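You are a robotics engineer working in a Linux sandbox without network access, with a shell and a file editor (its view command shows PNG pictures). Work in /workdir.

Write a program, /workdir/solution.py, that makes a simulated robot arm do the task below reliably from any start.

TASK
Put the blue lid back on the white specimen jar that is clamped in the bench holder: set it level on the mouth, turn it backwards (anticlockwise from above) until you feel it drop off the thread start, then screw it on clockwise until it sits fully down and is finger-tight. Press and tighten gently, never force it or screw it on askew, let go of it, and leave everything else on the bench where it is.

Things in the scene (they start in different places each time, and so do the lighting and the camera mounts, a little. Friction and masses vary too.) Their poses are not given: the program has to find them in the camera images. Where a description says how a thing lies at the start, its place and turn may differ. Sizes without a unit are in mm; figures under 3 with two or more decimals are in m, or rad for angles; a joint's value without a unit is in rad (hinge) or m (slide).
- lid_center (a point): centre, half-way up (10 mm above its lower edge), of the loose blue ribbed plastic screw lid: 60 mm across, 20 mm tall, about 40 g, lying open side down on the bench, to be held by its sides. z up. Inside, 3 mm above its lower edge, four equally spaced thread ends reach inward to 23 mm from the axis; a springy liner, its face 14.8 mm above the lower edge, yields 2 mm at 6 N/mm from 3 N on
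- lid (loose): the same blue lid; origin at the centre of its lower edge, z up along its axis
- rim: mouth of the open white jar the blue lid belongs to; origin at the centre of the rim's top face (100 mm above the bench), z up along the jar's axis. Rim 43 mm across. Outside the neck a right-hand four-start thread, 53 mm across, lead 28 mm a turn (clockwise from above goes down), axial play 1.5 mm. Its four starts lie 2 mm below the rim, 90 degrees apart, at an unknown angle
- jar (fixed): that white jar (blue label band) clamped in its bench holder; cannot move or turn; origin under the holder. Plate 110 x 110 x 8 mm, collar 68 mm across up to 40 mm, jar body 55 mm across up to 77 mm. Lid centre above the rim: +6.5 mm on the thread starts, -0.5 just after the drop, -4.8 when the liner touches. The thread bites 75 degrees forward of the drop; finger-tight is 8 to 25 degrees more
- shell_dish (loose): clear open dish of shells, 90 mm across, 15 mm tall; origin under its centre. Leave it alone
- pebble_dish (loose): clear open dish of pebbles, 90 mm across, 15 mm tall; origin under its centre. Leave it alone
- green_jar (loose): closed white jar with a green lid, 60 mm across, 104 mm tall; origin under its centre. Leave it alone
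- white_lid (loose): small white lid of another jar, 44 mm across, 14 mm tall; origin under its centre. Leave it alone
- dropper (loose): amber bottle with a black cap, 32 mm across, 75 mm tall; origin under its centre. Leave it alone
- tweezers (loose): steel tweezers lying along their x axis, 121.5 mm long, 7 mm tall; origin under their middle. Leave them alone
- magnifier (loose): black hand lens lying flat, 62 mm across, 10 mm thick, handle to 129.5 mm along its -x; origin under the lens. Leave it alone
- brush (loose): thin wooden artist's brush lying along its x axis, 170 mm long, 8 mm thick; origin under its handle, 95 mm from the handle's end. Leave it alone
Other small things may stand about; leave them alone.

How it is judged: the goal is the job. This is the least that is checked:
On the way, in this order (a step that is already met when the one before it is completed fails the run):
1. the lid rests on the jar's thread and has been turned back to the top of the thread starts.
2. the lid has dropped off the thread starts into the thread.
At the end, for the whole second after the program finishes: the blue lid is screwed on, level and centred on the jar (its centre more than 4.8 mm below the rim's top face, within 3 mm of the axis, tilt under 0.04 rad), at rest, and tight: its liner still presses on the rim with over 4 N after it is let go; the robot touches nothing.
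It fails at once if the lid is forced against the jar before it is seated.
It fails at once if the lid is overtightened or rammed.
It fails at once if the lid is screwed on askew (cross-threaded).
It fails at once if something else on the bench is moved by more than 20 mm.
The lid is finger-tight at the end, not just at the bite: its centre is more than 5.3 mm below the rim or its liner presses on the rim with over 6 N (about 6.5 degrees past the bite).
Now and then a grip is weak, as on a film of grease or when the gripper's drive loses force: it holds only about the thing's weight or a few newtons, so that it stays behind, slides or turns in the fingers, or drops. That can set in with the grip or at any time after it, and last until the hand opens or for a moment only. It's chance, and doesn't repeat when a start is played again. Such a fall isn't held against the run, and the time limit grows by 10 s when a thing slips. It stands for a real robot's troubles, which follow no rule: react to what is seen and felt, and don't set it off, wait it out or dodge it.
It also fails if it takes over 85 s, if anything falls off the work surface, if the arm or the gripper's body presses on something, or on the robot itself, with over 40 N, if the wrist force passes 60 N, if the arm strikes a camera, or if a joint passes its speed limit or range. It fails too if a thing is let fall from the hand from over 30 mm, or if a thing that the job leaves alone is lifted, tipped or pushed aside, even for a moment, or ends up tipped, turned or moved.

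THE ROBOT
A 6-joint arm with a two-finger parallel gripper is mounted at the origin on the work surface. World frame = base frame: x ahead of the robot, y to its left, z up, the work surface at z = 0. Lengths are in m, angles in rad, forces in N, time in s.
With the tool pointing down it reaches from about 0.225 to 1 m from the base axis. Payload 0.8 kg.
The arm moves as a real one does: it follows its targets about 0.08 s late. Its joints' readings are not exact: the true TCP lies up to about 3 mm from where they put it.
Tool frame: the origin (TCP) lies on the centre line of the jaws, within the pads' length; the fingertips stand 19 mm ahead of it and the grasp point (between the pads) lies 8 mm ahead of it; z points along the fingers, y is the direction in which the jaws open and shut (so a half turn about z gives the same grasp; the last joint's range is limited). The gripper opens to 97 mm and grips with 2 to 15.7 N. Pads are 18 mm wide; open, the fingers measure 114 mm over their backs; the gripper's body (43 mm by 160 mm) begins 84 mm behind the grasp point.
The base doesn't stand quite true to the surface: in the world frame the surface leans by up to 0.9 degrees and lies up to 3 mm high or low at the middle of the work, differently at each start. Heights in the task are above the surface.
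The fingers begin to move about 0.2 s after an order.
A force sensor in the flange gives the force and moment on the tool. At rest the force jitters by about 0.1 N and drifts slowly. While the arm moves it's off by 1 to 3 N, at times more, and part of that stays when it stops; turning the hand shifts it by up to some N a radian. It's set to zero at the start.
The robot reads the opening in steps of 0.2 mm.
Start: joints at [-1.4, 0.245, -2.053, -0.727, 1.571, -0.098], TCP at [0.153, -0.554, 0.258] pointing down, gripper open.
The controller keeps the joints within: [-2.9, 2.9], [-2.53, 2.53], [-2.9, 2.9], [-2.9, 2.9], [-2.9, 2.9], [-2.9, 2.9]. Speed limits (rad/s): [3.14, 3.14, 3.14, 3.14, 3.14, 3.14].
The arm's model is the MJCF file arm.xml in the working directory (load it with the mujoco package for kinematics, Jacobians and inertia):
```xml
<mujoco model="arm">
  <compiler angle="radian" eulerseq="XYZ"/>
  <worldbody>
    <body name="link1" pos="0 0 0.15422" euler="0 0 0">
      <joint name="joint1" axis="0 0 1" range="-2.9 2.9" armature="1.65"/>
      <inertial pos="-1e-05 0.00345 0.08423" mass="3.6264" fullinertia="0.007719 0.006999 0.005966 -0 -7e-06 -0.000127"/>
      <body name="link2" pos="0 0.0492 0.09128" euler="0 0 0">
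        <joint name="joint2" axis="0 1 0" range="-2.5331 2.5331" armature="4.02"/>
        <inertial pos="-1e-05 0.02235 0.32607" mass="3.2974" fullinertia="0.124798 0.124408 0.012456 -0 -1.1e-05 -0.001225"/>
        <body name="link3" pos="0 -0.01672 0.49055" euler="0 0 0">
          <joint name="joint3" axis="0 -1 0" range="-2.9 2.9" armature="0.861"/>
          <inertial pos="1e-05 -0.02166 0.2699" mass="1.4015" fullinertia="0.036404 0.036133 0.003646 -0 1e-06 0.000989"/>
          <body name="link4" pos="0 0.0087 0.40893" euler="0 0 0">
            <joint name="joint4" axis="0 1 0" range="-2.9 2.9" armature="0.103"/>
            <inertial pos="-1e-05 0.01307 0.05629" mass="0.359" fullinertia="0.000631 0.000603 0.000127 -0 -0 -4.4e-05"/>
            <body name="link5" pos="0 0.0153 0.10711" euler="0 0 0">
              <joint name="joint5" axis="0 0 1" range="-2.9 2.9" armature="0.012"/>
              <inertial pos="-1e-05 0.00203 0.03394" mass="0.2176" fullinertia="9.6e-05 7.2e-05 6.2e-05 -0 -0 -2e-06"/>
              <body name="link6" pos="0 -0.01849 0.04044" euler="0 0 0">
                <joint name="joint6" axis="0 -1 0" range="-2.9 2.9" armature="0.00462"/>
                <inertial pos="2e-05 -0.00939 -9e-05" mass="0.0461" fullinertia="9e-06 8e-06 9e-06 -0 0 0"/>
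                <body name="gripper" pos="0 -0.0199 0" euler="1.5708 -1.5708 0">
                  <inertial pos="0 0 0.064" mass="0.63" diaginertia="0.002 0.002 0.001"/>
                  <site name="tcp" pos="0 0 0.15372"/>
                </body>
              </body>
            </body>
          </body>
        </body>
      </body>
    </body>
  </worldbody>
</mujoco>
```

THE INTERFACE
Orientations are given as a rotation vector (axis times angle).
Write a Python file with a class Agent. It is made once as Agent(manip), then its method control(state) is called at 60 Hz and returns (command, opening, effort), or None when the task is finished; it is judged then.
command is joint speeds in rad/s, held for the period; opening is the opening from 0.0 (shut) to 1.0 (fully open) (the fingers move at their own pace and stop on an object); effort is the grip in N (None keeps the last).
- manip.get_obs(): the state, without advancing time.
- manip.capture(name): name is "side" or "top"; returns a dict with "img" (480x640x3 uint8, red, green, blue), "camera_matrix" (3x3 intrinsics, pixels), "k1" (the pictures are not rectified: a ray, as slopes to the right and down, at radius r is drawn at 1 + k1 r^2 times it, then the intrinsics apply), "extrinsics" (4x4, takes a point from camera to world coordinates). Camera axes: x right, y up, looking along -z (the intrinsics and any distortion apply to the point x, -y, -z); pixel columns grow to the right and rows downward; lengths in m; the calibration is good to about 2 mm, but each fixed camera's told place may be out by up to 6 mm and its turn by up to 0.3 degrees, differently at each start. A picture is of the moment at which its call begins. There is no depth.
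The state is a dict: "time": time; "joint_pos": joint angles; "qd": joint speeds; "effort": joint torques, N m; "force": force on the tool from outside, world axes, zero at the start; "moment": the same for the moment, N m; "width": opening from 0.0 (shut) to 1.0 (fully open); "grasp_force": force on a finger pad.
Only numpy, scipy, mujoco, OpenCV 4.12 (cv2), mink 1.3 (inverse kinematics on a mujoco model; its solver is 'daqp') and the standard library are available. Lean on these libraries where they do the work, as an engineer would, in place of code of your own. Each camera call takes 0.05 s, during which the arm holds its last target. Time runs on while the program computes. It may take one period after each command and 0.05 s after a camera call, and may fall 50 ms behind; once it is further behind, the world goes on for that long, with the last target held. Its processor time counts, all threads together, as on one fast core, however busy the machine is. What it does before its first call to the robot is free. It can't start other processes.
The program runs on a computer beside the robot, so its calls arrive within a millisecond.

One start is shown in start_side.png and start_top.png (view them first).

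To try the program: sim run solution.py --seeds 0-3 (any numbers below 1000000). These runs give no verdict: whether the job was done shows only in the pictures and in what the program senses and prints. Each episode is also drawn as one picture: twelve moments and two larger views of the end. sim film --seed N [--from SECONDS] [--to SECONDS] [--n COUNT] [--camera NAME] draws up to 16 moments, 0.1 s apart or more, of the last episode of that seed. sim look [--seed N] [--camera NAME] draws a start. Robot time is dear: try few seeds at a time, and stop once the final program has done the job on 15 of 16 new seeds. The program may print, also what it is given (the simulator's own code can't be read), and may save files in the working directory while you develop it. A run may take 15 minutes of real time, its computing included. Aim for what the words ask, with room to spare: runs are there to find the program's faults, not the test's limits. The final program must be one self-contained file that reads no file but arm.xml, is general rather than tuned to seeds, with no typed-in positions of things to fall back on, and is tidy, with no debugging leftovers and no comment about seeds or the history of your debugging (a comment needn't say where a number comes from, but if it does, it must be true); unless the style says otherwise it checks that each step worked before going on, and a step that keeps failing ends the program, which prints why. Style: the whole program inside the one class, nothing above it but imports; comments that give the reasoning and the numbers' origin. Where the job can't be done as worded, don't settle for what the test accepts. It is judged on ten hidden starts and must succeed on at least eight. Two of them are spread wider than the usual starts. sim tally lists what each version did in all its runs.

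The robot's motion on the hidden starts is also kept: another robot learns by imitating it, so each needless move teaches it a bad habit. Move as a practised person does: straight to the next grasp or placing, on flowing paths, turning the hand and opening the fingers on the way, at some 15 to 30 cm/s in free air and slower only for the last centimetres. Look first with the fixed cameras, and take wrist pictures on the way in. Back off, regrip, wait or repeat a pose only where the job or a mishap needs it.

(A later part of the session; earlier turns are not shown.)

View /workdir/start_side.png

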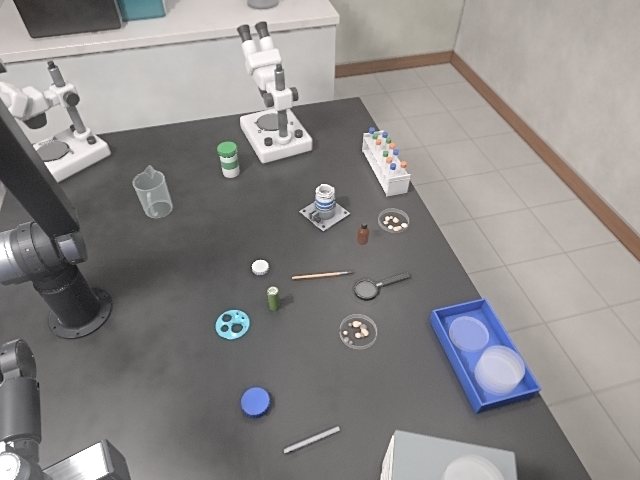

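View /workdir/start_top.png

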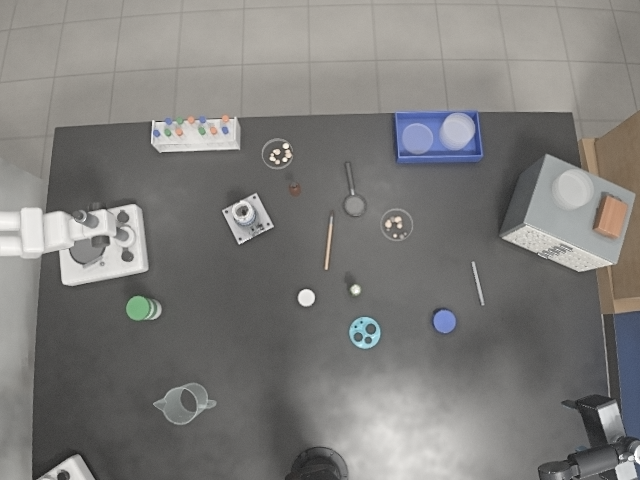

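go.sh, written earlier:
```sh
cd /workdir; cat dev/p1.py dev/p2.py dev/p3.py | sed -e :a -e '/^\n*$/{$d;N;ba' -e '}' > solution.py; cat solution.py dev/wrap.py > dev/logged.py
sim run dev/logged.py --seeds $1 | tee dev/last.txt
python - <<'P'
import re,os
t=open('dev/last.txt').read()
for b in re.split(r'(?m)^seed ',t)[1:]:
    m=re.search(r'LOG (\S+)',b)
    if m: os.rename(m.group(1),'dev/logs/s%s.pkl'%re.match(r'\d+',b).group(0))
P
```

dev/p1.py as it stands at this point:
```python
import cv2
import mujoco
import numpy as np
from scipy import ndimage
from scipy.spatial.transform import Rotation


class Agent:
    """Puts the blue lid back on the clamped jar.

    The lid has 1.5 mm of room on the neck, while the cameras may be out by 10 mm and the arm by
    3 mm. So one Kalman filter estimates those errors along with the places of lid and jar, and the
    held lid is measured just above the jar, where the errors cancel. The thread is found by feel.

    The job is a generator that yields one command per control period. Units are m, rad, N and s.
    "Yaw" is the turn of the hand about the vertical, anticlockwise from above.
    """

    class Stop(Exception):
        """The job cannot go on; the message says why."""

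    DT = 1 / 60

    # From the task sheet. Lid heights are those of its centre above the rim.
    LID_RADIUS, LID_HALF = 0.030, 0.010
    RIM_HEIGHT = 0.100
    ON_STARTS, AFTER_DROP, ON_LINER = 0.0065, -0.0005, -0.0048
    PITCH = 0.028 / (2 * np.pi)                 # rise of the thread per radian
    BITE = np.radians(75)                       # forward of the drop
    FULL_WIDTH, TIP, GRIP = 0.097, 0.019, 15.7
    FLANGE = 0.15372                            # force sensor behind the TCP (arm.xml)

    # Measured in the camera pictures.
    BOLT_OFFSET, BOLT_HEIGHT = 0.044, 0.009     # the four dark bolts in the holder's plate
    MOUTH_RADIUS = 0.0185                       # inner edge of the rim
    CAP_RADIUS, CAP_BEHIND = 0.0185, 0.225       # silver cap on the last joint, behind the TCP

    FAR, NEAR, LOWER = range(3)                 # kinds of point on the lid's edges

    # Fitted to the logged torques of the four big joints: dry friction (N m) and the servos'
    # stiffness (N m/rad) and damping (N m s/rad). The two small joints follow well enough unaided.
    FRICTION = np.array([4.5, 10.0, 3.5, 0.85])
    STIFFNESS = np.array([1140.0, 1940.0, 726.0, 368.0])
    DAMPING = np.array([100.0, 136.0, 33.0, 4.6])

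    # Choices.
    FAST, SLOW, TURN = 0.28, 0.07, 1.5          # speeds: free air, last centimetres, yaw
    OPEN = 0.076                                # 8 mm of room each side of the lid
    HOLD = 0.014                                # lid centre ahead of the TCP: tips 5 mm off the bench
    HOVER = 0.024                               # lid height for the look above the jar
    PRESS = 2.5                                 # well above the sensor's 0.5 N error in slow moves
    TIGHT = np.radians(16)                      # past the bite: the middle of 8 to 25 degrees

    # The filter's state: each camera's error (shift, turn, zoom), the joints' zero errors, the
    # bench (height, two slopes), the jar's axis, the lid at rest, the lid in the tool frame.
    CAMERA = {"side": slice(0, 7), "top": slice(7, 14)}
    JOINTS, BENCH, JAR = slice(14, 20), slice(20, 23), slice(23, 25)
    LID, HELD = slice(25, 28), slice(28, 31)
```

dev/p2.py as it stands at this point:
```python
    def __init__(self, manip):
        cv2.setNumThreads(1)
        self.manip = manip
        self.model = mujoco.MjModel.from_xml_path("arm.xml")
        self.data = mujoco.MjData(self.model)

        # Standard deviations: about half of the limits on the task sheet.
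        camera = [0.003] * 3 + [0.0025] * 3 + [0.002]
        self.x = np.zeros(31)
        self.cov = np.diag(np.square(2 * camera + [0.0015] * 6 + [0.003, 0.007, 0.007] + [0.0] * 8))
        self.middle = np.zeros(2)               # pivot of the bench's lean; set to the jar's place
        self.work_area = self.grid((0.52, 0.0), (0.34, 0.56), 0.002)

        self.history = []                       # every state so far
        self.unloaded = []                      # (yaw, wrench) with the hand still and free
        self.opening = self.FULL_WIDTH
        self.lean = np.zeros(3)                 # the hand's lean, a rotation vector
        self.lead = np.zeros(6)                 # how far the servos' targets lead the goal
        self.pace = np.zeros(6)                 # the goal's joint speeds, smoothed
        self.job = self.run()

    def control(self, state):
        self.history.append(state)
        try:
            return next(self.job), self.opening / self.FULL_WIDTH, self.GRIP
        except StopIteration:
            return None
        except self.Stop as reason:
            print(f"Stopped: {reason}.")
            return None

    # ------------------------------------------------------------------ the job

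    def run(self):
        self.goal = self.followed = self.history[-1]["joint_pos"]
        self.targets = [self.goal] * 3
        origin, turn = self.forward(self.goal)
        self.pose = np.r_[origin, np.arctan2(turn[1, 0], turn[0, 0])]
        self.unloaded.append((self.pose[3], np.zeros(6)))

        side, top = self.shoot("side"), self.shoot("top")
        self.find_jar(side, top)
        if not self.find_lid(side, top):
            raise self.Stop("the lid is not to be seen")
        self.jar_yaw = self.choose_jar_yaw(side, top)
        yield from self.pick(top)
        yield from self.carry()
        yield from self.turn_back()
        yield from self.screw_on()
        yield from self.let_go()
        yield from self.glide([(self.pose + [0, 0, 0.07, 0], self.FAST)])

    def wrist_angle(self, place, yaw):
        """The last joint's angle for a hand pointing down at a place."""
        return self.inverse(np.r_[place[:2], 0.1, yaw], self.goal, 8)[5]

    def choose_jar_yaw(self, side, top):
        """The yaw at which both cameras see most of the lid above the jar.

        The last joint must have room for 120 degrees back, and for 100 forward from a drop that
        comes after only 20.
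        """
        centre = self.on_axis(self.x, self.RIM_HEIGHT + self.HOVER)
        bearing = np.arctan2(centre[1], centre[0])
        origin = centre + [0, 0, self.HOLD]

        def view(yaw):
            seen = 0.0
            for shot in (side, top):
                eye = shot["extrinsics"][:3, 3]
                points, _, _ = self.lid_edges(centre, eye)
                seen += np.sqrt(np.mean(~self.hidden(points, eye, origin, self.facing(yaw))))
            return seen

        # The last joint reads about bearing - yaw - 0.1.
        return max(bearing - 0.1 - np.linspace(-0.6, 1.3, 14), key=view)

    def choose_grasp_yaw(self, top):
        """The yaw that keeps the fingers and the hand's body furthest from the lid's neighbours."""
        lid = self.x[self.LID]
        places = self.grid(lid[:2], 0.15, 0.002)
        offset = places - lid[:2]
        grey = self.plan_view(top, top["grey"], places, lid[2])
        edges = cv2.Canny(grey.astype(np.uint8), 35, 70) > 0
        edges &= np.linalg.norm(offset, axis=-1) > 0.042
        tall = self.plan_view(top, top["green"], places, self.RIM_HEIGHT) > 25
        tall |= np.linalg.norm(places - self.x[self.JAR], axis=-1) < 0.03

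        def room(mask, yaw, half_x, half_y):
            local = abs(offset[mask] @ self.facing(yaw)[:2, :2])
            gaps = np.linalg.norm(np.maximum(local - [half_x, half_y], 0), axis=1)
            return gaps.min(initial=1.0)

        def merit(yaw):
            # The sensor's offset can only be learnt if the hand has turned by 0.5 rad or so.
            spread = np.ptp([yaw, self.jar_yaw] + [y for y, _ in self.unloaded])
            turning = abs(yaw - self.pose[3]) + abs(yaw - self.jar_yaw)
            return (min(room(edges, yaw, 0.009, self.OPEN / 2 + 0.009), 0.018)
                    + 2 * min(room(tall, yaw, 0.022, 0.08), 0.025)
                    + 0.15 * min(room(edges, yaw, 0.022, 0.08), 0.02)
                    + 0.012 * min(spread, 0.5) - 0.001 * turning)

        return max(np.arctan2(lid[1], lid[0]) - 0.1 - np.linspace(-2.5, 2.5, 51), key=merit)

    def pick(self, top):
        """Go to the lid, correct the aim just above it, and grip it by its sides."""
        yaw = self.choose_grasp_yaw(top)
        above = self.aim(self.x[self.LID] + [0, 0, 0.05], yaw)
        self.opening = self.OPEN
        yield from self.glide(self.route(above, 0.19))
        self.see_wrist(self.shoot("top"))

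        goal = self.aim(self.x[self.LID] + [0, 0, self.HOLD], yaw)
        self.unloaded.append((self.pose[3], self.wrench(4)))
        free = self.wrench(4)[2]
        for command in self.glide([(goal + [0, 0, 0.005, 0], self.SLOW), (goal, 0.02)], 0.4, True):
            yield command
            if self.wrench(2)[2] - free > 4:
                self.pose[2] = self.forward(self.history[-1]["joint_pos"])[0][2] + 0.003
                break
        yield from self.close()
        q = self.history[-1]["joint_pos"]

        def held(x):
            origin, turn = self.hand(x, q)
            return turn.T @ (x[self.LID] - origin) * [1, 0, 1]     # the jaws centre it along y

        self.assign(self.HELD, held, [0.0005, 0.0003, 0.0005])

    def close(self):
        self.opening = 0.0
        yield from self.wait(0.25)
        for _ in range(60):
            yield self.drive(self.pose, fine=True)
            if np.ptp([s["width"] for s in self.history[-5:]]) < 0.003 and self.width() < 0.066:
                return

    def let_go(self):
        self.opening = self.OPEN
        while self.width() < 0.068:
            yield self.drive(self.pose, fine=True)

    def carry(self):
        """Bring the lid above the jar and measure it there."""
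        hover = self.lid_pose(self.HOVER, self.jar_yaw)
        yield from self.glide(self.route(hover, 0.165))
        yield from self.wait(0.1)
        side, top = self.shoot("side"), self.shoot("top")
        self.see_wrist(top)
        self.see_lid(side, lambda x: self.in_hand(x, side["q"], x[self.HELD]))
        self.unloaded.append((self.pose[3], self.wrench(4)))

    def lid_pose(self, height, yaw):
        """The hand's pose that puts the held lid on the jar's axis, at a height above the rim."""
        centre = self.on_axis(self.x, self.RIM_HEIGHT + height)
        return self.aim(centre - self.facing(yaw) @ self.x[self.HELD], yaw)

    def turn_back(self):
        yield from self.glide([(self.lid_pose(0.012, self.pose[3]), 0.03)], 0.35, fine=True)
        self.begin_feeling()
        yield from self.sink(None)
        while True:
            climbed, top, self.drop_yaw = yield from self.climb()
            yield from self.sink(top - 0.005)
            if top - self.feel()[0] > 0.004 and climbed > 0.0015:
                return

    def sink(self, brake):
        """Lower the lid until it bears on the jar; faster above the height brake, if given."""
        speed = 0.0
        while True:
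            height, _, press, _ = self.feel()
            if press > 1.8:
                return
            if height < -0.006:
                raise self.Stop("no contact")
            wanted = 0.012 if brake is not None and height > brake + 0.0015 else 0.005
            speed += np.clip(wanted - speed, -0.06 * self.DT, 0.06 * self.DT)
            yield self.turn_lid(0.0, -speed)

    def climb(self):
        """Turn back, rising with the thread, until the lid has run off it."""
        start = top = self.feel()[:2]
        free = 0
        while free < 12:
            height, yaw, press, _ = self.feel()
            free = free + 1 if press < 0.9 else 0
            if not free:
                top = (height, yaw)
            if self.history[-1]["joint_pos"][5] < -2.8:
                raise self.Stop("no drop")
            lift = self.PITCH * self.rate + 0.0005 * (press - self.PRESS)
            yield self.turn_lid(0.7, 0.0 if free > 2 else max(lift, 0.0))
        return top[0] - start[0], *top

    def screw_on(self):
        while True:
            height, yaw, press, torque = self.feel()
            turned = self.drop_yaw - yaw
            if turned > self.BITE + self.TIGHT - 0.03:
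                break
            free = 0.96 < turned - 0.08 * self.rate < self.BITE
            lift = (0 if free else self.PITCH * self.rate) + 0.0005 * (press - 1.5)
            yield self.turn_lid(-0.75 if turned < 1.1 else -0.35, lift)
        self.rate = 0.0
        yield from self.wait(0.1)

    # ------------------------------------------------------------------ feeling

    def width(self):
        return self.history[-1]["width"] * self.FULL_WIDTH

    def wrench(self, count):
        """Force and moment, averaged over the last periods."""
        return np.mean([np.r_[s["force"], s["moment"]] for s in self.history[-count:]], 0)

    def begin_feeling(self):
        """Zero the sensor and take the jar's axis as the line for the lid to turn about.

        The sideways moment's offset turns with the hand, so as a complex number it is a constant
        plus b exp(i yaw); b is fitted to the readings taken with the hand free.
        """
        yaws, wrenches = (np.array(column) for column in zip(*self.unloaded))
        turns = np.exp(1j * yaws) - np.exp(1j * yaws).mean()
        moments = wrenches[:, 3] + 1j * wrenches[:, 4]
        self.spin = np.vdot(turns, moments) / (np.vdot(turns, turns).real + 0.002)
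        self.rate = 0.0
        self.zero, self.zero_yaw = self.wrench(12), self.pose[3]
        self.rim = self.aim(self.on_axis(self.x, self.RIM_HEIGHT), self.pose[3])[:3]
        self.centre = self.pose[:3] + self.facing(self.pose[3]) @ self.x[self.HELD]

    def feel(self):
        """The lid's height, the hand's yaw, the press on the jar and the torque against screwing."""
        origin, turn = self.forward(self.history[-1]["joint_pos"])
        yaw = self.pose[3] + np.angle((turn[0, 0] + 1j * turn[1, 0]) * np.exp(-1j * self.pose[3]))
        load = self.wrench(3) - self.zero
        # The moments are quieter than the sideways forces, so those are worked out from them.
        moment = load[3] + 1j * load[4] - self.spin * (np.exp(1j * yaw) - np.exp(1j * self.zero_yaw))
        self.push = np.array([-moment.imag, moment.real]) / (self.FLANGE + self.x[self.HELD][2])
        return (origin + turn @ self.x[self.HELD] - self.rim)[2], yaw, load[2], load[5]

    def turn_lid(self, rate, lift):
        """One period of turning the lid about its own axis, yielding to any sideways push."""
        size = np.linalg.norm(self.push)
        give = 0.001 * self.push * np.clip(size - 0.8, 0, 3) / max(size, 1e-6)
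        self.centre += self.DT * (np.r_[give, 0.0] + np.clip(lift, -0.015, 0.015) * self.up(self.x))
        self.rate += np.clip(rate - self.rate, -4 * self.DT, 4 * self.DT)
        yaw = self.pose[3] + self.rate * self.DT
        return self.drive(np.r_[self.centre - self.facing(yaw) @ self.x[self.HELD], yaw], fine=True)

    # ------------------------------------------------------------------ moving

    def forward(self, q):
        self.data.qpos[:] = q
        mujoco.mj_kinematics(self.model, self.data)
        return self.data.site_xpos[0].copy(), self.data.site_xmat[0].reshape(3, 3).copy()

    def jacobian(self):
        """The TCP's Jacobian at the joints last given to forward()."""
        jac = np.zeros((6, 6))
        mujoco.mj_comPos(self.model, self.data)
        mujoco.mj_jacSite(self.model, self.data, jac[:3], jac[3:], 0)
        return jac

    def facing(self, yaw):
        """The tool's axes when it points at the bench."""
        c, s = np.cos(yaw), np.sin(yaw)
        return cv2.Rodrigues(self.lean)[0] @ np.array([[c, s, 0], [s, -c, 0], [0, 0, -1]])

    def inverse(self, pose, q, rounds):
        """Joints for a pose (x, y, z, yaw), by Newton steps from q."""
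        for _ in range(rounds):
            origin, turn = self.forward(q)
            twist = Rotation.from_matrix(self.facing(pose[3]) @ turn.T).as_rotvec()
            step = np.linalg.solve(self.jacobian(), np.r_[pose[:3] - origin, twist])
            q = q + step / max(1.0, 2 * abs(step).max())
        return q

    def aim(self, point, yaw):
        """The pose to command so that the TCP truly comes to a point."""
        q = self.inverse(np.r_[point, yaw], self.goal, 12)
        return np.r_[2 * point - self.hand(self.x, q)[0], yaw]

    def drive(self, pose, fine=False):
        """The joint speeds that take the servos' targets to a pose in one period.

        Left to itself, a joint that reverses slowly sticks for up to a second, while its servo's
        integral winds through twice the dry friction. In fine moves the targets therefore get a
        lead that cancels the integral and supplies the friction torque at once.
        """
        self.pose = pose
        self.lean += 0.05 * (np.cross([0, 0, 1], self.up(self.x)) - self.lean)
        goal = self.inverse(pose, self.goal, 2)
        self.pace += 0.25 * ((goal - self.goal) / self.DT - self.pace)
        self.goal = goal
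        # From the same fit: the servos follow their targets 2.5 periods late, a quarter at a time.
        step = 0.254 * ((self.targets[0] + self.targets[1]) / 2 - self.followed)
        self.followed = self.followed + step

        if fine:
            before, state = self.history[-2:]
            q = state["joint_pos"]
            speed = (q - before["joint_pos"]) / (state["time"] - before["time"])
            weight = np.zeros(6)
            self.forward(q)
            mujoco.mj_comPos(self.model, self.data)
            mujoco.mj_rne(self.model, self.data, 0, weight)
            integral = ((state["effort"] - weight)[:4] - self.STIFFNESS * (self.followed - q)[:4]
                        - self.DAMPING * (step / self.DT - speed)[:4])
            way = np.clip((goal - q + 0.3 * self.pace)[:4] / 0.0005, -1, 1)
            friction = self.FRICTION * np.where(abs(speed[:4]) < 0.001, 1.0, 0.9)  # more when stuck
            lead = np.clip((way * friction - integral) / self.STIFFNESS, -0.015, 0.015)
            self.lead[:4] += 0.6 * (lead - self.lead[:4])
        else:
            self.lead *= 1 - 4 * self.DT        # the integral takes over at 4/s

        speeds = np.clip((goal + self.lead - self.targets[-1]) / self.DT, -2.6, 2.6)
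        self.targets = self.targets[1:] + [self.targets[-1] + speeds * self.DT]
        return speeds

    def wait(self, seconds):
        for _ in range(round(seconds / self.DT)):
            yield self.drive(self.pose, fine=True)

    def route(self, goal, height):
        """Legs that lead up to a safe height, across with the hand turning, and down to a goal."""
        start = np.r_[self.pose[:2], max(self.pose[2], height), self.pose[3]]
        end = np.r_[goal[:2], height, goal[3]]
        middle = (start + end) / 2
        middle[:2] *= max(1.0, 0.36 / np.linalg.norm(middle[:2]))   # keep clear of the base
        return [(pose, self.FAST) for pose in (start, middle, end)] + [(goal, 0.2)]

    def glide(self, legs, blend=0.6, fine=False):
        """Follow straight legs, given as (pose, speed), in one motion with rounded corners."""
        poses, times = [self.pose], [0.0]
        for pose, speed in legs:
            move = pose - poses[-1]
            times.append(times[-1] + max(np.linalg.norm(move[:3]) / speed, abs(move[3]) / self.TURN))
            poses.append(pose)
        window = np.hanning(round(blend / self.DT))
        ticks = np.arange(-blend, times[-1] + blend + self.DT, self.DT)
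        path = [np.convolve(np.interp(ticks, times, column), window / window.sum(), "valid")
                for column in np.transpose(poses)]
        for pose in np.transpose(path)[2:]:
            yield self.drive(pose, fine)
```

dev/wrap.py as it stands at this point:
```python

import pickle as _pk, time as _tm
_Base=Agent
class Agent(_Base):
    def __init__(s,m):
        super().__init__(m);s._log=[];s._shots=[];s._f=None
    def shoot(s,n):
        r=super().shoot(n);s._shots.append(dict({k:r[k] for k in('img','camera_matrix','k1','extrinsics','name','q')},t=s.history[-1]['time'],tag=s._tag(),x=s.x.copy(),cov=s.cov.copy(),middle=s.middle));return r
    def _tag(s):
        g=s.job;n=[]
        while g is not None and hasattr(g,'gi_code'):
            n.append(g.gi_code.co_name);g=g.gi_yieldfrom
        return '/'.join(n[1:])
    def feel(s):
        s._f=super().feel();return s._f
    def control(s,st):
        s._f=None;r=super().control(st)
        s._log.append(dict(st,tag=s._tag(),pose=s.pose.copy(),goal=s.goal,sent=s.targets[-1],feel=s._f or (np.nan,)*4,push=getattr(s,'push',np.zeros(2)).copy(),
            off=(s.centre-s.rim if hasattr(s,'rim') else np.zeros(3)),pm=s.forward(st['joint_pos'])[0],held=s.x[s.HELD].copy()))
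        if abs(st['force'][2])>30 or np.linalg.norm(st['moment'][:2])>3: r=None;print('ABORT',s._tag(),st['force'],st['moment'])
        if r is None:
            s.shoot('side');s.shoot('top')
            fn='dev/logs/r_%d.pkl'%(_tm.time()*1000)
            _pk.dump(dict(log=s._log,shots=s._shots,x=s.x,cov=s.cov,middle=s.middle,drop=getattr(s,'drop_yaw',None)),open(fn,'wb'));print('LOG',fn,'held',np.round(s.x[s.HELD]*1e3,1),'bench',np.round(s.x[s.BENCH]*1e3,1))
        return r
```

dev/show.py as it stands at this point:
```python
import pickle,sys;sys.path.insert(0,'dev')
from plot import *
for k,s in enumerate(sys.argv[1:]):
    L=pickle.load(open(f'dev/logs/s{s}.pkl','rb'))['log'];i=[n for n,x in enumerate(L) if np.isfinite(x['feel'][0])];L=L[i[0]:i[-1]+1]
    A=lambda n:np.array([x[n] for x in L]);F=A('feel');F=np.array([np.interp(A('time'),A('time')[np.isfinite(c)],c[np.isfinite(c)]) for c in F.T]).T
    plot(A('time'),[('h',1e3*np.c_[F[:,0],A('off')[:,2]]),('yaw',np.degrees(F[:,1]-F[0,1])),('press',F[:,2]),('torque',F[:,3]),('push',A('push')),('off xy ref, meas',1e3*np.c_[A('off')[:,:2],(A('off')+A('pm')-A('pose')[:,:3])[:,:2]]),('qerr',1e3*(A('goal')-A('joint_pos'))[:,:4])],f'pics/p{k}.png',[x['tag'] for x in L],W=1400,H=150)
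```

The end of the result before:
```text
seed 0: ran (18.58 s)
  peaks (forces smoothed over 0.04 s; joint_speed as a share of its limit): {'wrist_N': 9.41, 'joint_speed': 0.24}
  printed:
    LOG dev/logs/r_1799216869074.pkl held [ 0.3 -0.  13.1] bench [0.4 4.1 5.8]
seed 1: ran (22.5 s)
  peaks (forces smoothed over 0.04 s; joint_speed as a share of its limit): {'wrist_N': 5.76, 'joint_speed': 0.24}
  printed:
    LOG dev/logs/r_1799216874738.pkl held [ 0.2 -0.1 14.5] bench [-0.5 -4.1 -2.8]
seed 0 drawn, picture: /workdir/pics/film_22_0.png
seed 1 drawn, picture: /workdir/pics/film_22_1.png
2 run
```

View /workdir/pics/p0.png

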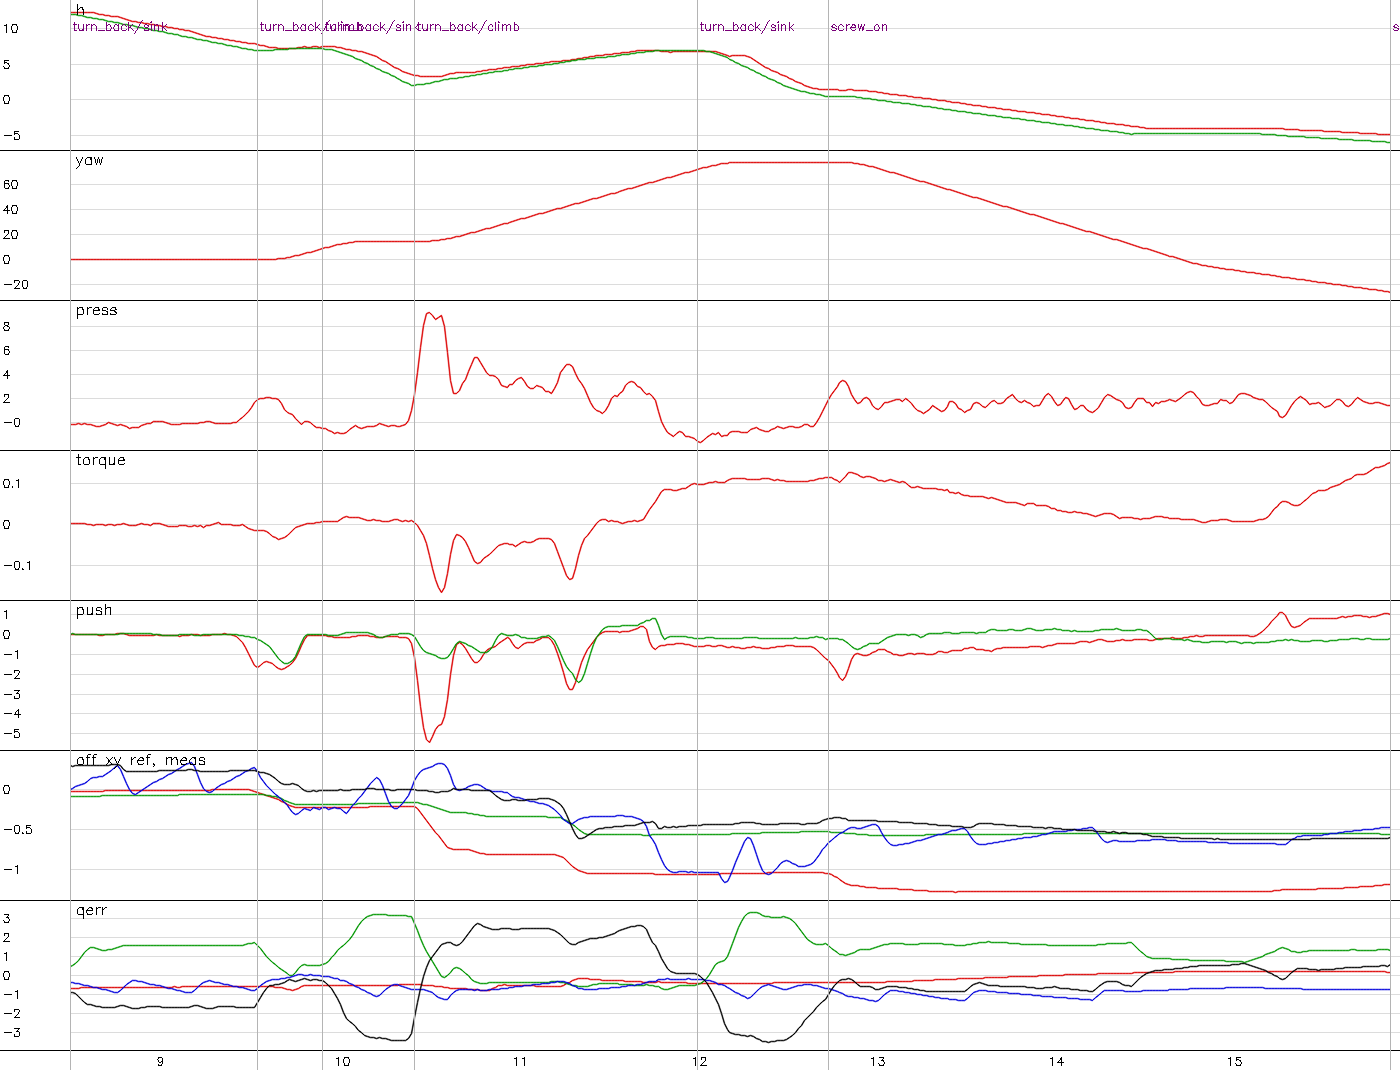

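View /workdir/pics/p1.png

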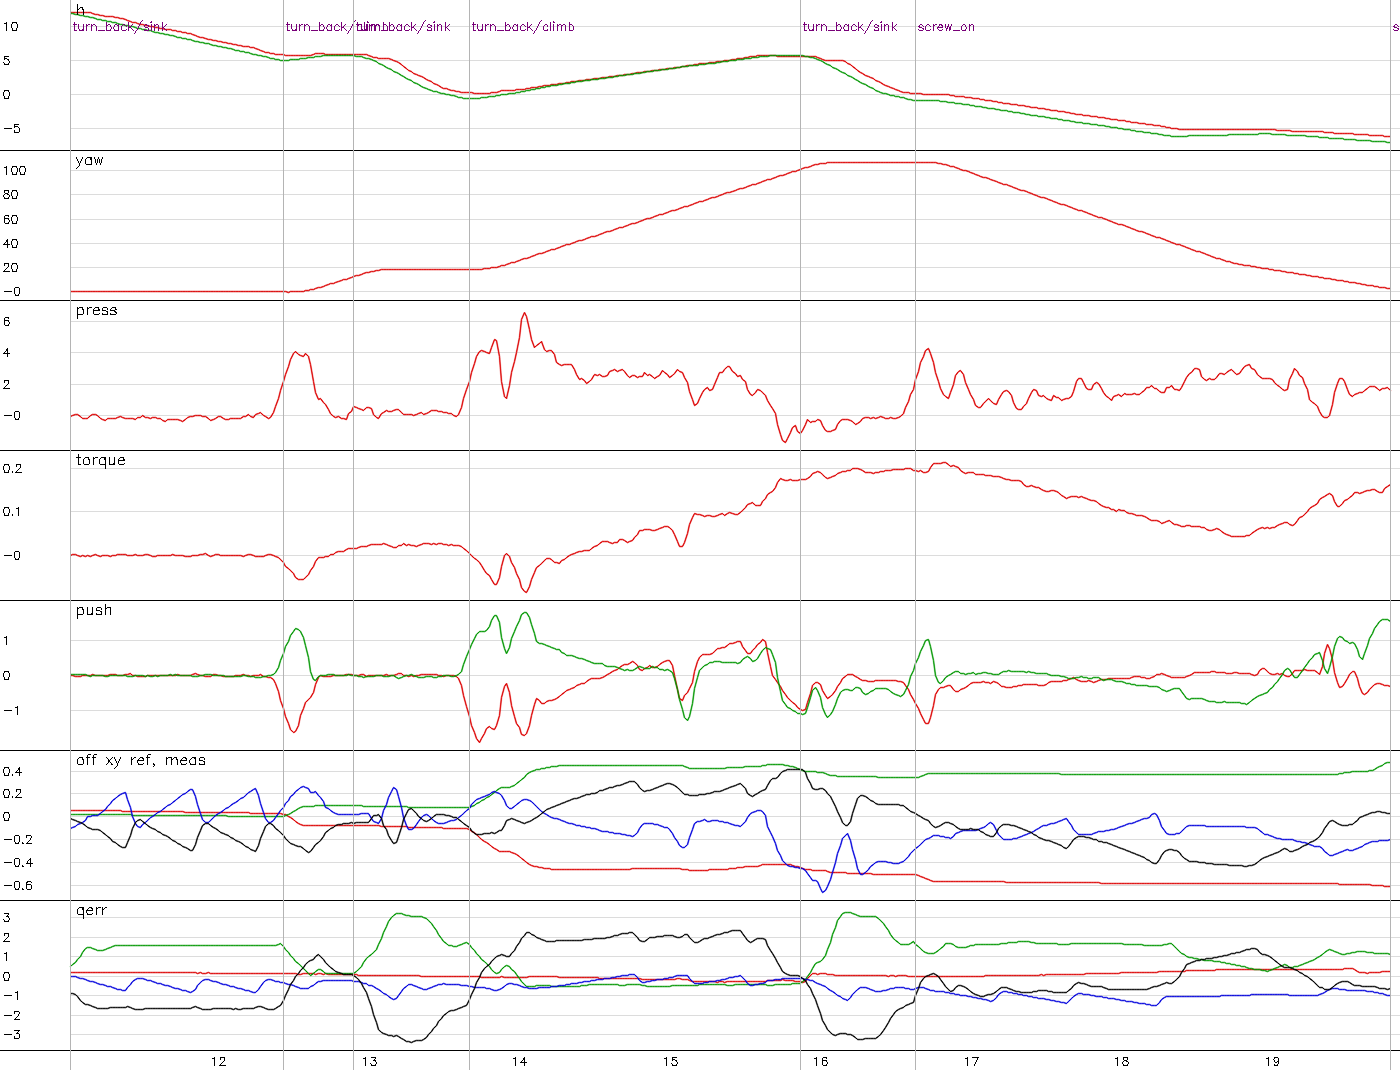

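```bash
cd /workdir; python - <<'E'
p=open('dev/p1.py').read()
p=p.replace('''    DT = 1 / 60
''','''    class Mishap(Exception):
        """A step did not work; the lid has to be let go of and gripped anew."""

    DT = 1 / 60
''')
p=p.replace("PRESS = 2.5                                 # well above the sensor's 0.5 N error in slow moves","PRESS = 3.0                                 # well above the sensor's error of 1 N in slow moves")
p=p.replace("    # The filter's state","XX").replace("\n\nXX","\n    TIGHT_TORQUE = 0.14                         # N m; measured at that angle\n\n    # The filter's state")
open('dev/p1.py','w').write(p)

p=open('dev/p2.py').read()
a=p.index("    # ------------------------------------------------------------------ the job");b=p.index("    # ------------------------------------------------------------------ moving")
p=p[:a]+'''    # ------------------------------------------------------------------ the job

    def run(self):
        self.goal = self.followed = self.history[-1]["joint_pos"]
        self.targets = [self.goal] * 3
        origin, turn = self.forward(self.goal)
        self.pose = self.home = np.r_[origin, np.arctan2(turn[1, 0], turn[0, 0])]
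        self.unloaded.append((self.pose[3], np.zeros(6)))

        side, top = self.shoot("side"), self.shoot("top")
        self.find_jar(side, top)
        if not self.find_lid(side, top):
            raise self.Stop("the lid is not to be seen")
        self.map_clutter(top)
        self.jar_yaw = self.choose_jar_yaw(side, top)

        on_jar = False
        for attempt in range(6):
            try:
                if on_jar:
                    yield from self.grip()
                else:
                    yield from self.pick()
                    yield from self.carry(attempt)
                yield from self.screw_on()
                yield from self.finish()
                return
            except self.Mishap as mishap:
                print(f"At {self.history[-1]['time']:.1f} s: {mishap}.")
                on_jar = yield from self.recover()
        raise self.Stop("six tries have failed")

    def choose_jar_yaw(self, side, top):
        """The yaw at which the side camera sees most of the lid above the jar."""
        centre = self.on_axis(self.x, self.RIM_HEIGHT + self.HOVER)
        origin = centre + [0, 0, self.HOLD]

        def view(yaw):
            seen = 0.0
            for shot in (side, top):
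                eye = shot["extrinsics"][:3, 3]
                points, _, _ = self.lid_edges(centre, eye)
                seen += np.sqrt(np.mean(~self.hidden(points, eye, origin, self.facing(yaw))))
            return seen

        # The last joint must have room for 140 degrees back, and for 100 forward from a drop that
        # comes after only 15.
        return max(self.yaws(centre, np.linspace(-0.3, 1.3, 17)), key=view)

    @staticmethod
    def yaws(place, wrist_angles):
        """The hand's yaws at a place for angles of the last joint (to about 0.05, by arm.xml)."""
        return np.arctan2(place[1], place[0]) - 0.1 - wrist_angles

    def choose_grasp_yaw(self):
        """The yaw that keeps the fingers and the hand's body clear of the lid's neighbours."""
        lid = self.x[self.LID][:2]
        edges, tall = (things[np.linalg.norm(things - lid, axis=1) < 0.12] - lid
                       for things in (self.edges, self.tall))

        def room(things, yaw, half_size):
            outside = np.maximum(abs(things @ self.facing(yaw)[:2, :2]) - half_size, 0)
            return np.linalg.norm(outside, axis=1).min(initial=1.0)

        def merit(yaw):
            fingers, body = [0.009, self.OPEN / 2 + 0.009], [0.022, 0.08]
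            # The sensor's offset can only be learnt if the hand has turned by 0.5 rad or so.
            spread = np.ptp([yaw, self.jar_yaw] + [y for y, _ in self.unloaded])
            turning = abs(yaw - self.pose[3]) + abs(yaw - self.jar_yaw)
            return (min(room(edges, yaw, fingers), 0.018) + 2 * min(room(tall, yaw, body), 0.025)
                    + 0.15 * min(room(edges, yaw, body), 0.02)      # an unknown thing may be tall
                    + 0.012 * min(spread, 0.5) - 0.001 * turning)

        return max(self.yaws(lid, np.linspace(-2.5, 2.5, 51)), key=merit)

    def pick(self):
        """Go to the lid on the bench, correct the aim just above it, and grip it."""
        self.at_jar = self.in_thread = False
        above = self.aim(self.x[self.LID] + [0, 0, 0.05], self.choose_grasp_yaw())
        self.opening = self.OPEN
        yield from self.glide(self.route(above, 0.19))
        self.see_wrist(self.shoot("top"))
        self.unloaded.append((self.pose[3], self.wrench(4)))
        yield from self.grip()

    def grip(self):
        """Lower the open fingers round the lid and close them on its sides."""
        yield from self.lower(self.aim(self.x[self.LID] + [0, 0, self.HOLD], self.pose[3]), 0.003)
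        self.opening = 0.0
        for tick in range(70):
            yield self.drive(self.pose, fine=True)
            if tick > 20 and np.ptp([s["width"] for s in self.history[-5:]]) < 0.003:
                break
        if abs(self.width() - 2 * self.LID_RADIUS) > 0.003:
            raise self.Mishap("the fingers did not close on the lid")
        if self.history[-1]["grasp_force"] < self.GRIP / 2:
            raise self.Mishap("the grip is weak")
        q = self.history[-1]["joint_pos"]

        def held(x):
            origin, turn = self.hand(x, q)
            return turn.T @ (x[self.LID] - origin) * [1, 0, 1]     # the jaws centre it along y

        self.assign(self.HELD, held, [0.0005, 0.0003, 0.0005])

    def lower(self, goal, rebound):
        """Go down to a pose. The bench's height is only known to 3 mm, so stop at a touch."""
        free = self.wrench(4)[2]
        slow = goal + [0, 0, np.clip(self.pose[2] - goal[2], 0, 0.005), 0]
        for command in self.glide([(slow, self.SLOW), (goal, 0.02)], 0.4, fine=True):
            yield command
            if self.wrench(2)[2] - free > 4:
                self.pose[2] = self.forward(self.history[-1]["joint_pos"])[0][2] + rebound
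                return

    def carry(self, attempt):
        """Bring the lid above the jar and measure it there."""
        source = self.pose
        centre = self.on_axis(self.x, self.RIM_HEIGHT + self.HOVER)
        hover = self.aim(centre - self.facing(self.jar_yaw) @ self.x[self.HELD], self.jar_yaw)
        # At a TCP height of 0.165 the lid clears the tallest neighbour (104 mm) by over 30 mm.
        for command in self.glide(self.route(hover, 0.165)):
            yield command
            self.at_jar = np.linalg.norm(self.pose[:2] - hover[:2]) < 0.02
            self.check_held()
        yield from self.wait(0.1)
        side, top = self.shoot("side"), self.shoot("top")
        self.unloaded.append((self.pose[3], self.wrench(4)))
        self.see_wrist(top)
        seen = self.see_lid(side, lambda x: self.in_hand(x, side["q"], x[self.HELD]))
        self.check_held()
        # A lid that has shifted may be askew; the bench levels it. If it cannot be made out on a
        # later try either, the wrist's sighting alone is good enough to feel the way from.
        if (not seen and attempt == 0) or self.x[self.HELD][2] > self.HOLD + 0.008:
            self.at_jar = False
            yield from self.glide(self.route(source + [0, 0, 0.025, 0], 0.175))
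            yield from self.lower(source, 0.0)
            raise self.Mishap("the lid has shifted in the fingers")

    def screw_on(self):
        self.begin_feeling()
        drop = None
        if not self.in_thread:
            drop = yield from self.turn_back()
            self.in_thread = True
        yield from self.tighten(drop)

    def turn_back(self):
        """Set the lid on the thread and turn it back until it drops. Returns the yaw of the drop.

        A lid that merely slides off the rim's edge sinks too, so a drop only counts if the lid has
        first climbed the thread.
        """
        yield from self.sink(0.012, 0.02, self.AFTER_DROP - 0.004)
        stalls = 0
        while True:
            start = self.feel()[0]
            top, yaw = yield from self.climb()
            climbed = top - start > 0.0012
            yield from self.sink(top - 0.0035 if climbed else top, 0.012, top - 0.010)
            landing = self.feel()[0]
            if climbed and top - landing > 0.004:
                if abs(top - self.ON_STARTS) > 0.004:
                    raise self.Mishap("the lid dropped from the wrong height")
                return yaw
            stalls = stalls + 1 if abs(landing - start) < 0.001 else 0
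            if stalls == 2:
                if landing < self.ON_STARTS - 0.001:
                    raise self.Mishap("the lid does not turn with the fingers")
                yield from self.search()
                stalls = 0

    def sink(self, brake, fast, floor):
        """Lower the lid until it bears on the jar, at the speed fast while above the height brake."""
        speed = 0.0
        while True:
            height, yaw, press, _ = self.feel()
            # At 5 mm/s the servos' lag adds about 3 N to the touch.
            wanted, touch = (fast, 4.0) if height > brake + 0.001 else (0.005, 1.8)
            if press > touch:
                return
            if height < floor:
                raise self.Mishap("the lid slides in the fingers")
            if press < touch / 2:
                self.zero[2] += 0.05 * press    # follow the sensor's drift while nothing touches
            if self.rate == 0 and speed > 0.004 and press < 0.5:
                self.last_free = (yaw, self.wrench(8))
            speed += np.clip(wanted - speed, -0.12 * self.DT, 0.08 * self.DT)
            yield self.turn_lid(0.0, -speed)

    def climb(self):
        """Turn back, rising with the thread, until the lid has felt nothing for 0.2 s.

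        Returns the height and yaw of the last touch. The hand never reverses here, for that sets
        the arm bouncing; if the press fades it stops rising and the thread catches up.
        """
        top, free = self.feel()[:2], 0
        while free < 12:
            height, yaw, press, torque = self.feel()
            free = free + 1 if press < 1.2 else 0
            if not free:
                top = (height, yaw)
            if self.goal[5] < -2.75:
                raise self.Mishap("the wrist has no more room to turn back")
            if press > 12 or torque < -0.3:
                raise self.Mishap("the lid resists turning back")
            lift = self.PITCH * self.rate + 0.0005 * (press - self.PRESS)
            yield self.turn_lid(0.7 if press < 7 else 0.2, 0.0 if free > 2 else max(lift, 0.0))
        return top

    def search(self):
        """The lid lies on the rim: slide it round a widening spiral until it slips on to the neck."""
        level, before = self.feel()[0], np.zeros(3)
        for angle in np.arange(0, 6 * np.pi, 3.5 * self.DT):
            height, _, press, _ = self.feel()
            if height < level - 0.0015:
                return (yield from self.sink(level, 0.0, self.AFTER_DROP - 0.004))
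            offset = self.circle(0.001 + 0.004 * angle / (6 * np.pi), 1, angle)[0] * min(angle, 1)
            self.centre += offset - before
            before = offset
            yield self.turn_lid(0.0, -0.005 if press < 0.8 else 0.0004 * (press - 2.0), give=0.0)
        raise self.Mishap("the lid does not find the neck")

    def tighten(self, drop):
        """Screw forward until finger-tight. drop is the yaw of the drop, None after a new grip.

        The angle from the drop is spoilt by any slip and the torque by the unknown friction, so
        the two are averaged, and the torque alone sets a floor (0.75) and a ceiling (1.35).
        """
        if drop is not None:
            self.unloaded.append(self.last_free)
            self.fit_offsets()
        start = self.pose[3]
        while True:
            _, yaw, press, torque = self.feel()
            by_torque = torque / self.TIGHT_TORQUE
            if drop is None:
                # Somewhere between the drop and tight: go slowly, leaving the height to the feel.
                turned, rate, follow = start - yaw, -0.35, 0.5
                progress = by_torque
            else:
                # The lid stands still in height from the liner's touch (55 degrees) to the bite.
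                turned = drop - yaw - 0.08 * self.rate      # allowing for the servos' lag
                rate, follow = -0.75 if turned < 1.1 else -0.35, not 0.96 < turned < self.BITE
                progress = (by_torque + (turned - self.BITE) / self.TIGHT) / 2
                if by_torque > 1 and turned < 1.0:
                    self.in_thread = False
                    raise self.Mishap("the lid binds too early")
            if by_torque > 1.35 or (by_torque > 0.75 and progress > 0.97):
                return
            if turned > self.BITE + self.TIGHT + 0.45 or self.goal[5] > 2.85:
                raise self.Mishap("the lid has not tightened")
            yield self.turn_lid(rate, follow * self.PITCH * self.rate + 0.0005 * (press - 1.5))

    def finish(self):
        """Let go, rise clear, and see that the lid is down."""
        yield from self.let_go()
        yield from self.glide([(self.pose + [0, 0, 0.07, 0], self.FAST)])
        height = self.see_on_jar(0.0007)
        if height is not None and height > self.ON_LINER + 0.0025:
            self.in_thread = False
            raise self.Mishap("the lid is not fully down")
        print("The lid is on and finger-tight" + ("." if height else ", by feel; it could not be seen."))

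    def let_go(self):
        self.opening = self.OPEN
        for _ in range(60):
            yield self.drive(self.pose, fine=True)
            if self.width() > self.OPEN - 0.008:
                return

    def recover(self):
        """Stop, let go and find the lid again. Returns whether it is on the jar."""
        step = self.pose - self.last_pose
        while abs(step).max() > 2e-5:
            step = 0.8 * step
            yield self.drive(self.pose + step, fine=abs(step[:3]).max() < 0.0005)
        yield from self.let_go()
        if self.at_jar:
            # Turning the open hand back to its first yaw frees the view and the wrist's range.
            above = self.on_axis(self.x, self.RIM_HEIGHT + self.HOLD + self.ON_STARTS)
            yield from self.glide([(self.aim(above, self.jar_yaw), self.SLOW)], 0.4, fine=True)
            yield from self.wait(0.1)
            self.unloaded.append((self.pose[3], self.wrench(4)))
            if self.see_on_jar(0.002) is not None:
                return True

        # A fallen lid may still be rolling, so two looks must agree. If the arm is in the way of
        # the cameras, it withdraws towards where it started.
        last = None
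        for look in range(8):
            if look == 3 and last is None:
                yield from self.glide(self.route((self.pose + 3 * self.home) / 4, 0.22))
            found = self.find_lid(self.shoot("side"), self.shoot("top"))
            place = self.x[self.LID].copy() if found else None
            if found and last is not None and np.linalg.norm(place - last) < 0.003:
                return False
            last = place
            yield from self.wait(0.1 if found else 0.4)
        raise self.Stop("the lid is lost, or no longer lies open side down")

    # ------------------------------------------------------------------ feeling

    def width(self):
        return self.history[-1]["width"] * self.FULL_WIDTH

    def check_held(self):
        if self.width() < 2 * self.LID_RADIUS - 0.004:
            raise self.Mishap("the lid has slipped out of the fingers")

    def wrench(self, count):
        """Force and moment, averaged over the last periods."""
        return np.mean([np.r_[s["force"], s["moment"]] for s in self.history[-count:]], 0)

    def fit_offsets(self):
        """Learn how the moments' offsets vary with yaw from the readings with the hand free.

        Each is a sinusoid of the yaw, of up to 0.4 N m. The sideways one turns with the hand, so as
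        a complex number it is a constant plus spin * exp(i yaw). The small terms added below keep
        the fits tame when the yaws lie close together.
        """
        yaws, wrenches = (np.array(column) for column in zip(*self.unloaded))
        turns = np.exp(1j * yaws) - np.exp(1j * yaws).mean()
        sideways = wrenches[:, 3] + 1j * wrenches[:, 4]
        self.spin = np.vdot(turns, sideways) / (np.vdot(turns, turns).real + 0.002)
        waves = np.c_[turns.real, turns.imag]
        self.twist = np.linalg.solve(waves.T @ waves + 0.002 * np.eye(2), waves.T @ wrenches[:, 5])
        self.zero_yaw, self.zero = yaws[-1], wrenches[-1].copy()

    def begin_feeling(self):
        """Zero the sensor and take the jar's axis as the line for the lid to turn about."""
        self.fit_offsets()
        self.last_free = self.unloaded[-1]
        self.rim = self.aim(self.on_axis(self.x, self.RIM_HEIGHT), self.pose[3])[:3]
        centre = self.pose[:3] + self.facing(self.pose[3]) @ self.x[self.HELD]
        self.centre = self.rim + (centre - self.rim)[2] * self.up(self.x)
        self.slack = centre - self.centre       # the way still to go to the axis
        self.rate = 0.0

    def feel(self):
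        """The lid's height, the hand's yaw, the press on the jar and the torque against screwing."""
        self.check_held()
        origin, turn = self.forward(self.history[-1]["joint_pos"])
        yaw = self.pose[3] + np.angle((turn[0, 0] + 1j * turn[1, 0]) * np.exp(-1j * self.pose[3]))
        turned = np.exp(1j * yaw) - np.exp(1j * self.zero_yaw)
        load = self.wrench(3) - self.zero
        # The moments are quieter than the sideways forces, so those are worked out from them.
        moment = load[3] + 1j * load[4] - self.spin * turned
        self.push = np.array([-moment.imag, moment.real, 0]) / (self.FLANGE + self.x[self.HELD][2])
        height = (origin + turn @ self.x[self.HELD] - self.rim)[2]
        return height, yaw, load[2], load[5] - self.twist @ [turned.real, turned.imag]

    def turn_lid(self, rate, lift, give=0.001):
        """One period of turning the lid about its own axis while it rises at the speed lift.

        It yields to a sideways push (give, in m/s per N), so the neck centres it. Pushes below
        0.8 N are ignored: friction and a one-sided bearing read as that much.
        """
        size = np.linalg.norm(self.push)
        aside = give * self.push * np.clip(size - 0.8, 0, 3) / max(size, 1e-6)
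        self.centre += self.DT * (aside + lift * self.up(self.x))
        self.slack *= 0.9
        self.rate += np.clip(rate - self.rate, -4 * self.DT, 4 * self.DT)
        yaw = self.pose[3] + self.rate * self.DT
        tcp = self.centre + self.slack - self.facing(yaw) @ self.x[self.HELD]
        return self.drive(np.r_[tcp, yaw], fine=True)

'''+p[b:]
p=p.replace("        self.pose = pose\n","        self.last_pose, self.pose = self.pose, pose\n")
p=p.replace('''        start = np.r_[self.pose[:2], max(''','''        if np.linalg.norm(goal[:2] - self.pose[:2]) < 0.015 and abs(goal[3] - self.pose[3]) < 0.3:
            return [(goal, 0.2)]
        start = np.r_[self.pose[:2], max(''')
p=p.replace("        self.job = self.run()","        self.at_jar = False                     # the lid has come as far as the jar\n        self.in_thread = False                  # and has dropped into the thread\n        self.job = self.run()")
open('dev/p2.py','w').write(p)

p=open('dev/p3.py').read()
p+='''    def see_on_jar(self, off_axis):
        """The height of a lid that sits on the jar, or None if none is seen there."""
        self.assign(self.LID, lambda x: self.on_axis(x, self.RIM_HEIGHT), [off_axis, off_axis, 0.005])
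        if self.see_lid(self.shoot("side"), lambda x: x[self.LID]):
            return (self.x[self.LID] - self.on_axis(self.x, self.RIM_HEIGHT))[2]
        return None

    def map_clutter(self, top):
        """Note where the bench shows edges of other things, and where the two tall jars stand."""
        places = self.work_area
        grey = self.plan_view(top, top["grey"], places, self.LID_HALF)
        edges = cv2.Canny(grey.astype(np.uint8), 35, 70) > 0
        self.edges = places[edges & (np.linalg.norm(places - self.x[self.LID][:2], axis=-1) > 0.042)]
        green = self.plan_view(top, top["green"], places, self.RIM_HEIGHT) > 25
        self.tall = places[green | (np.linalg.norm(places - self.x[self.JAR], axis=-1) < 0.03)]
'''
open('dev/p3.py','w').write(p)
w=open('dev/wrap.py').read().replace("np.zeros(2)).copy()","np.zeros(2))[:2].copy()").replace("drop=getattr(s,'drop_yaw',None)","drop=getattr(s,'_drop',None)")
w=w.replace("    def feel(s):","    def tighten(s,drop):\n        s._drop=drop\n        yield from super().tighten(drop)\n    def see_on_jar(s,o):\n        r=super().see_on_jar(o);print('on jar',r and round(r*1e3,1));return r\n    def feel(s):").replace("return '/'.join(n[1:])","return '/'.join(dict.fromkeys(x for x in n[1:] if x not in('screw_on','turn_back')))")
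open('dev/wrap.py','w').write(w)
E
cat > dev/stat.py <<'E'
import pickle,sys,numpy as np
np.set_printoptions(precision=2,suppress=True,linewidth=170)
for s in sys.argv[1:]:
    d=pickle.load(open(f'dev/logs/s{s}.pkl','rb'));L=[x for x in d['log'] if np.isfinite(x['feel'][0])]
    if not L: print(s,'no feel');continue
    A=lambda n:np.array([x[n] for x in L]);F=A('feel');tg=A('tag');T=tg=='tighten';C=tg=='climb'
    if not T.any() or d['drop'] is None: print(s,'no tighten/ regrip', F[-1]);continue
    ang=np.degrees(d['drop']-F[T,1]);tq=F[T,3];m=ang>79;c=np.polyfit(ang[m],tq[m],1) if m.sum()>3 else[np.nan]*2
    off=(A('off')+A('pm')-A('pose')[:,:3])*1e3;i=np.argmax(C);w=F[C,1]<=d['drop']
    print(s,'land %.1f top %.1f end %.1f | back %.0f fwd %.0f | base %.3f T %.3f slope %.4f bite %.0f | maxpress %.1f maxpush %.1f'%(F[i,0]*1e3,F[C,0][w][-1]*1e3,F[-1,0]*1e3,np.degrees(d['drop']-F[0,1]),ang[-1],tq[(ang>55)&(ang<68)].mean(),tq[-1],c[0],(0.03-c[1])/c[0],F[:,2].max(),np.linalg.norm(A('push'),axis=1).max()),'off',off[T][:,:2].mean(0),'q6 %.2f..%.2f'%(A('joint_pos')[:,5].min(),A('joint_pos')[:,5].max()),'climbs',(np.diff(C*1)==1).sum(),'t %.1f'%d['log'][-1]['time'])
E
bash dev/go.sh 2-5 | grep -v drawn; python dev/stat.py 2 3 4 5
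```

```text
seed 2: ran (17.78 s, 0.05 s of it while the program computed)
  peaks (forces smoothed over 0.04 s; joint_speed as a share of its limit): {'wrist_N': 6.63, 'joint_speed': 0.25}
  printed:
    on jar -5.6
    The lid is on and finger-tight.
    LOG dev/logs/r_1799217165524.pkl held [ 1.2 -0.  14.2] bench [-0.4  2.5  6.6]
seed 3: ran (19.85 s, 0.05 s of it while the program computed)
  peaks (forces smoothed over 0.04 s; joint_speed as a share of its limit): {'wrist_N': 5.97, 'joint_speed': 0.36}
  printed:
    on jar -5.0
    The lid is on and finger-tight.
    LOG dev/logs/r_1799217168242.pkl held [-1.9  0.  14.6] bench [-2.3 11.1  1. ]
seed 4: ran (19.65 s, 0.05 s of it while the program computed)
  peaks (forces smoothed over 0.04 s; joint_speed as a share of its limit): {'wrist_N': 14.42, 'joint_speed': 0.25}
  printed:
    on jar -4.6
    The lid is on and finger-tight.
    LOG dev/logs/r_1799217170522.pkl held [ 0.4 -0.1 14.1] bench [ 1.8 -0.4 -4. ]
seed 5: ran (20.11 s, 0.09 s of it while the program computed)
  peaks (forces smoothed over 0.04 s; joint_speed as a share of its limit): {'wrist_N': 5.41, 'joint_speed': 0.26}
  printed:
    on jar -5.1
    The lid is on and finger-tight.
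    LOG dev/logs/r_1799217170475.pkl held [-0.6 -0.  14.1] bench [-1.   1.6 13.8]
4 run
2 land 4.0 top 6.3 end -5.7 | back 31 fwd 90 | base 0.005 T 0.128 slope 0.0064 bite 75 | maxpress 6.9 maxpush 3.2 off [-0.66 -0.74] q6 0.48..2.30 climbs 1 t 16.3
3 land 6.7 top 5.6 end -6.3 | back 77 fwd 88 | base 0.015 T 0.144 slope 0.0090 bite 74 | maxpress 6.2 maxpush 3.5 off [-0.22  0.75] q6 -0.30..1.49 climbs 2 t 18.4
4 land 0.7 top 6.1 end -5.7 | back 73 fwd 88 | base 0.007 T 0.139 slope 0.0100 bite 77 | maxpress 5.9 maxpush 3.6 off [-0.2   0.37] q6 -0.21..1.60 climbs 1 t 18.2
5 land 2.7 top 6.0 end -5.7 | back 46 fwd 88 | base -0.003 T 0.139 slope 0.0099 bite 76 | maxpress 6.6 maxpush 2.3 off [ 0.5  -0.18] q6 0.13..1.93 climbs 1 t 18.7
```

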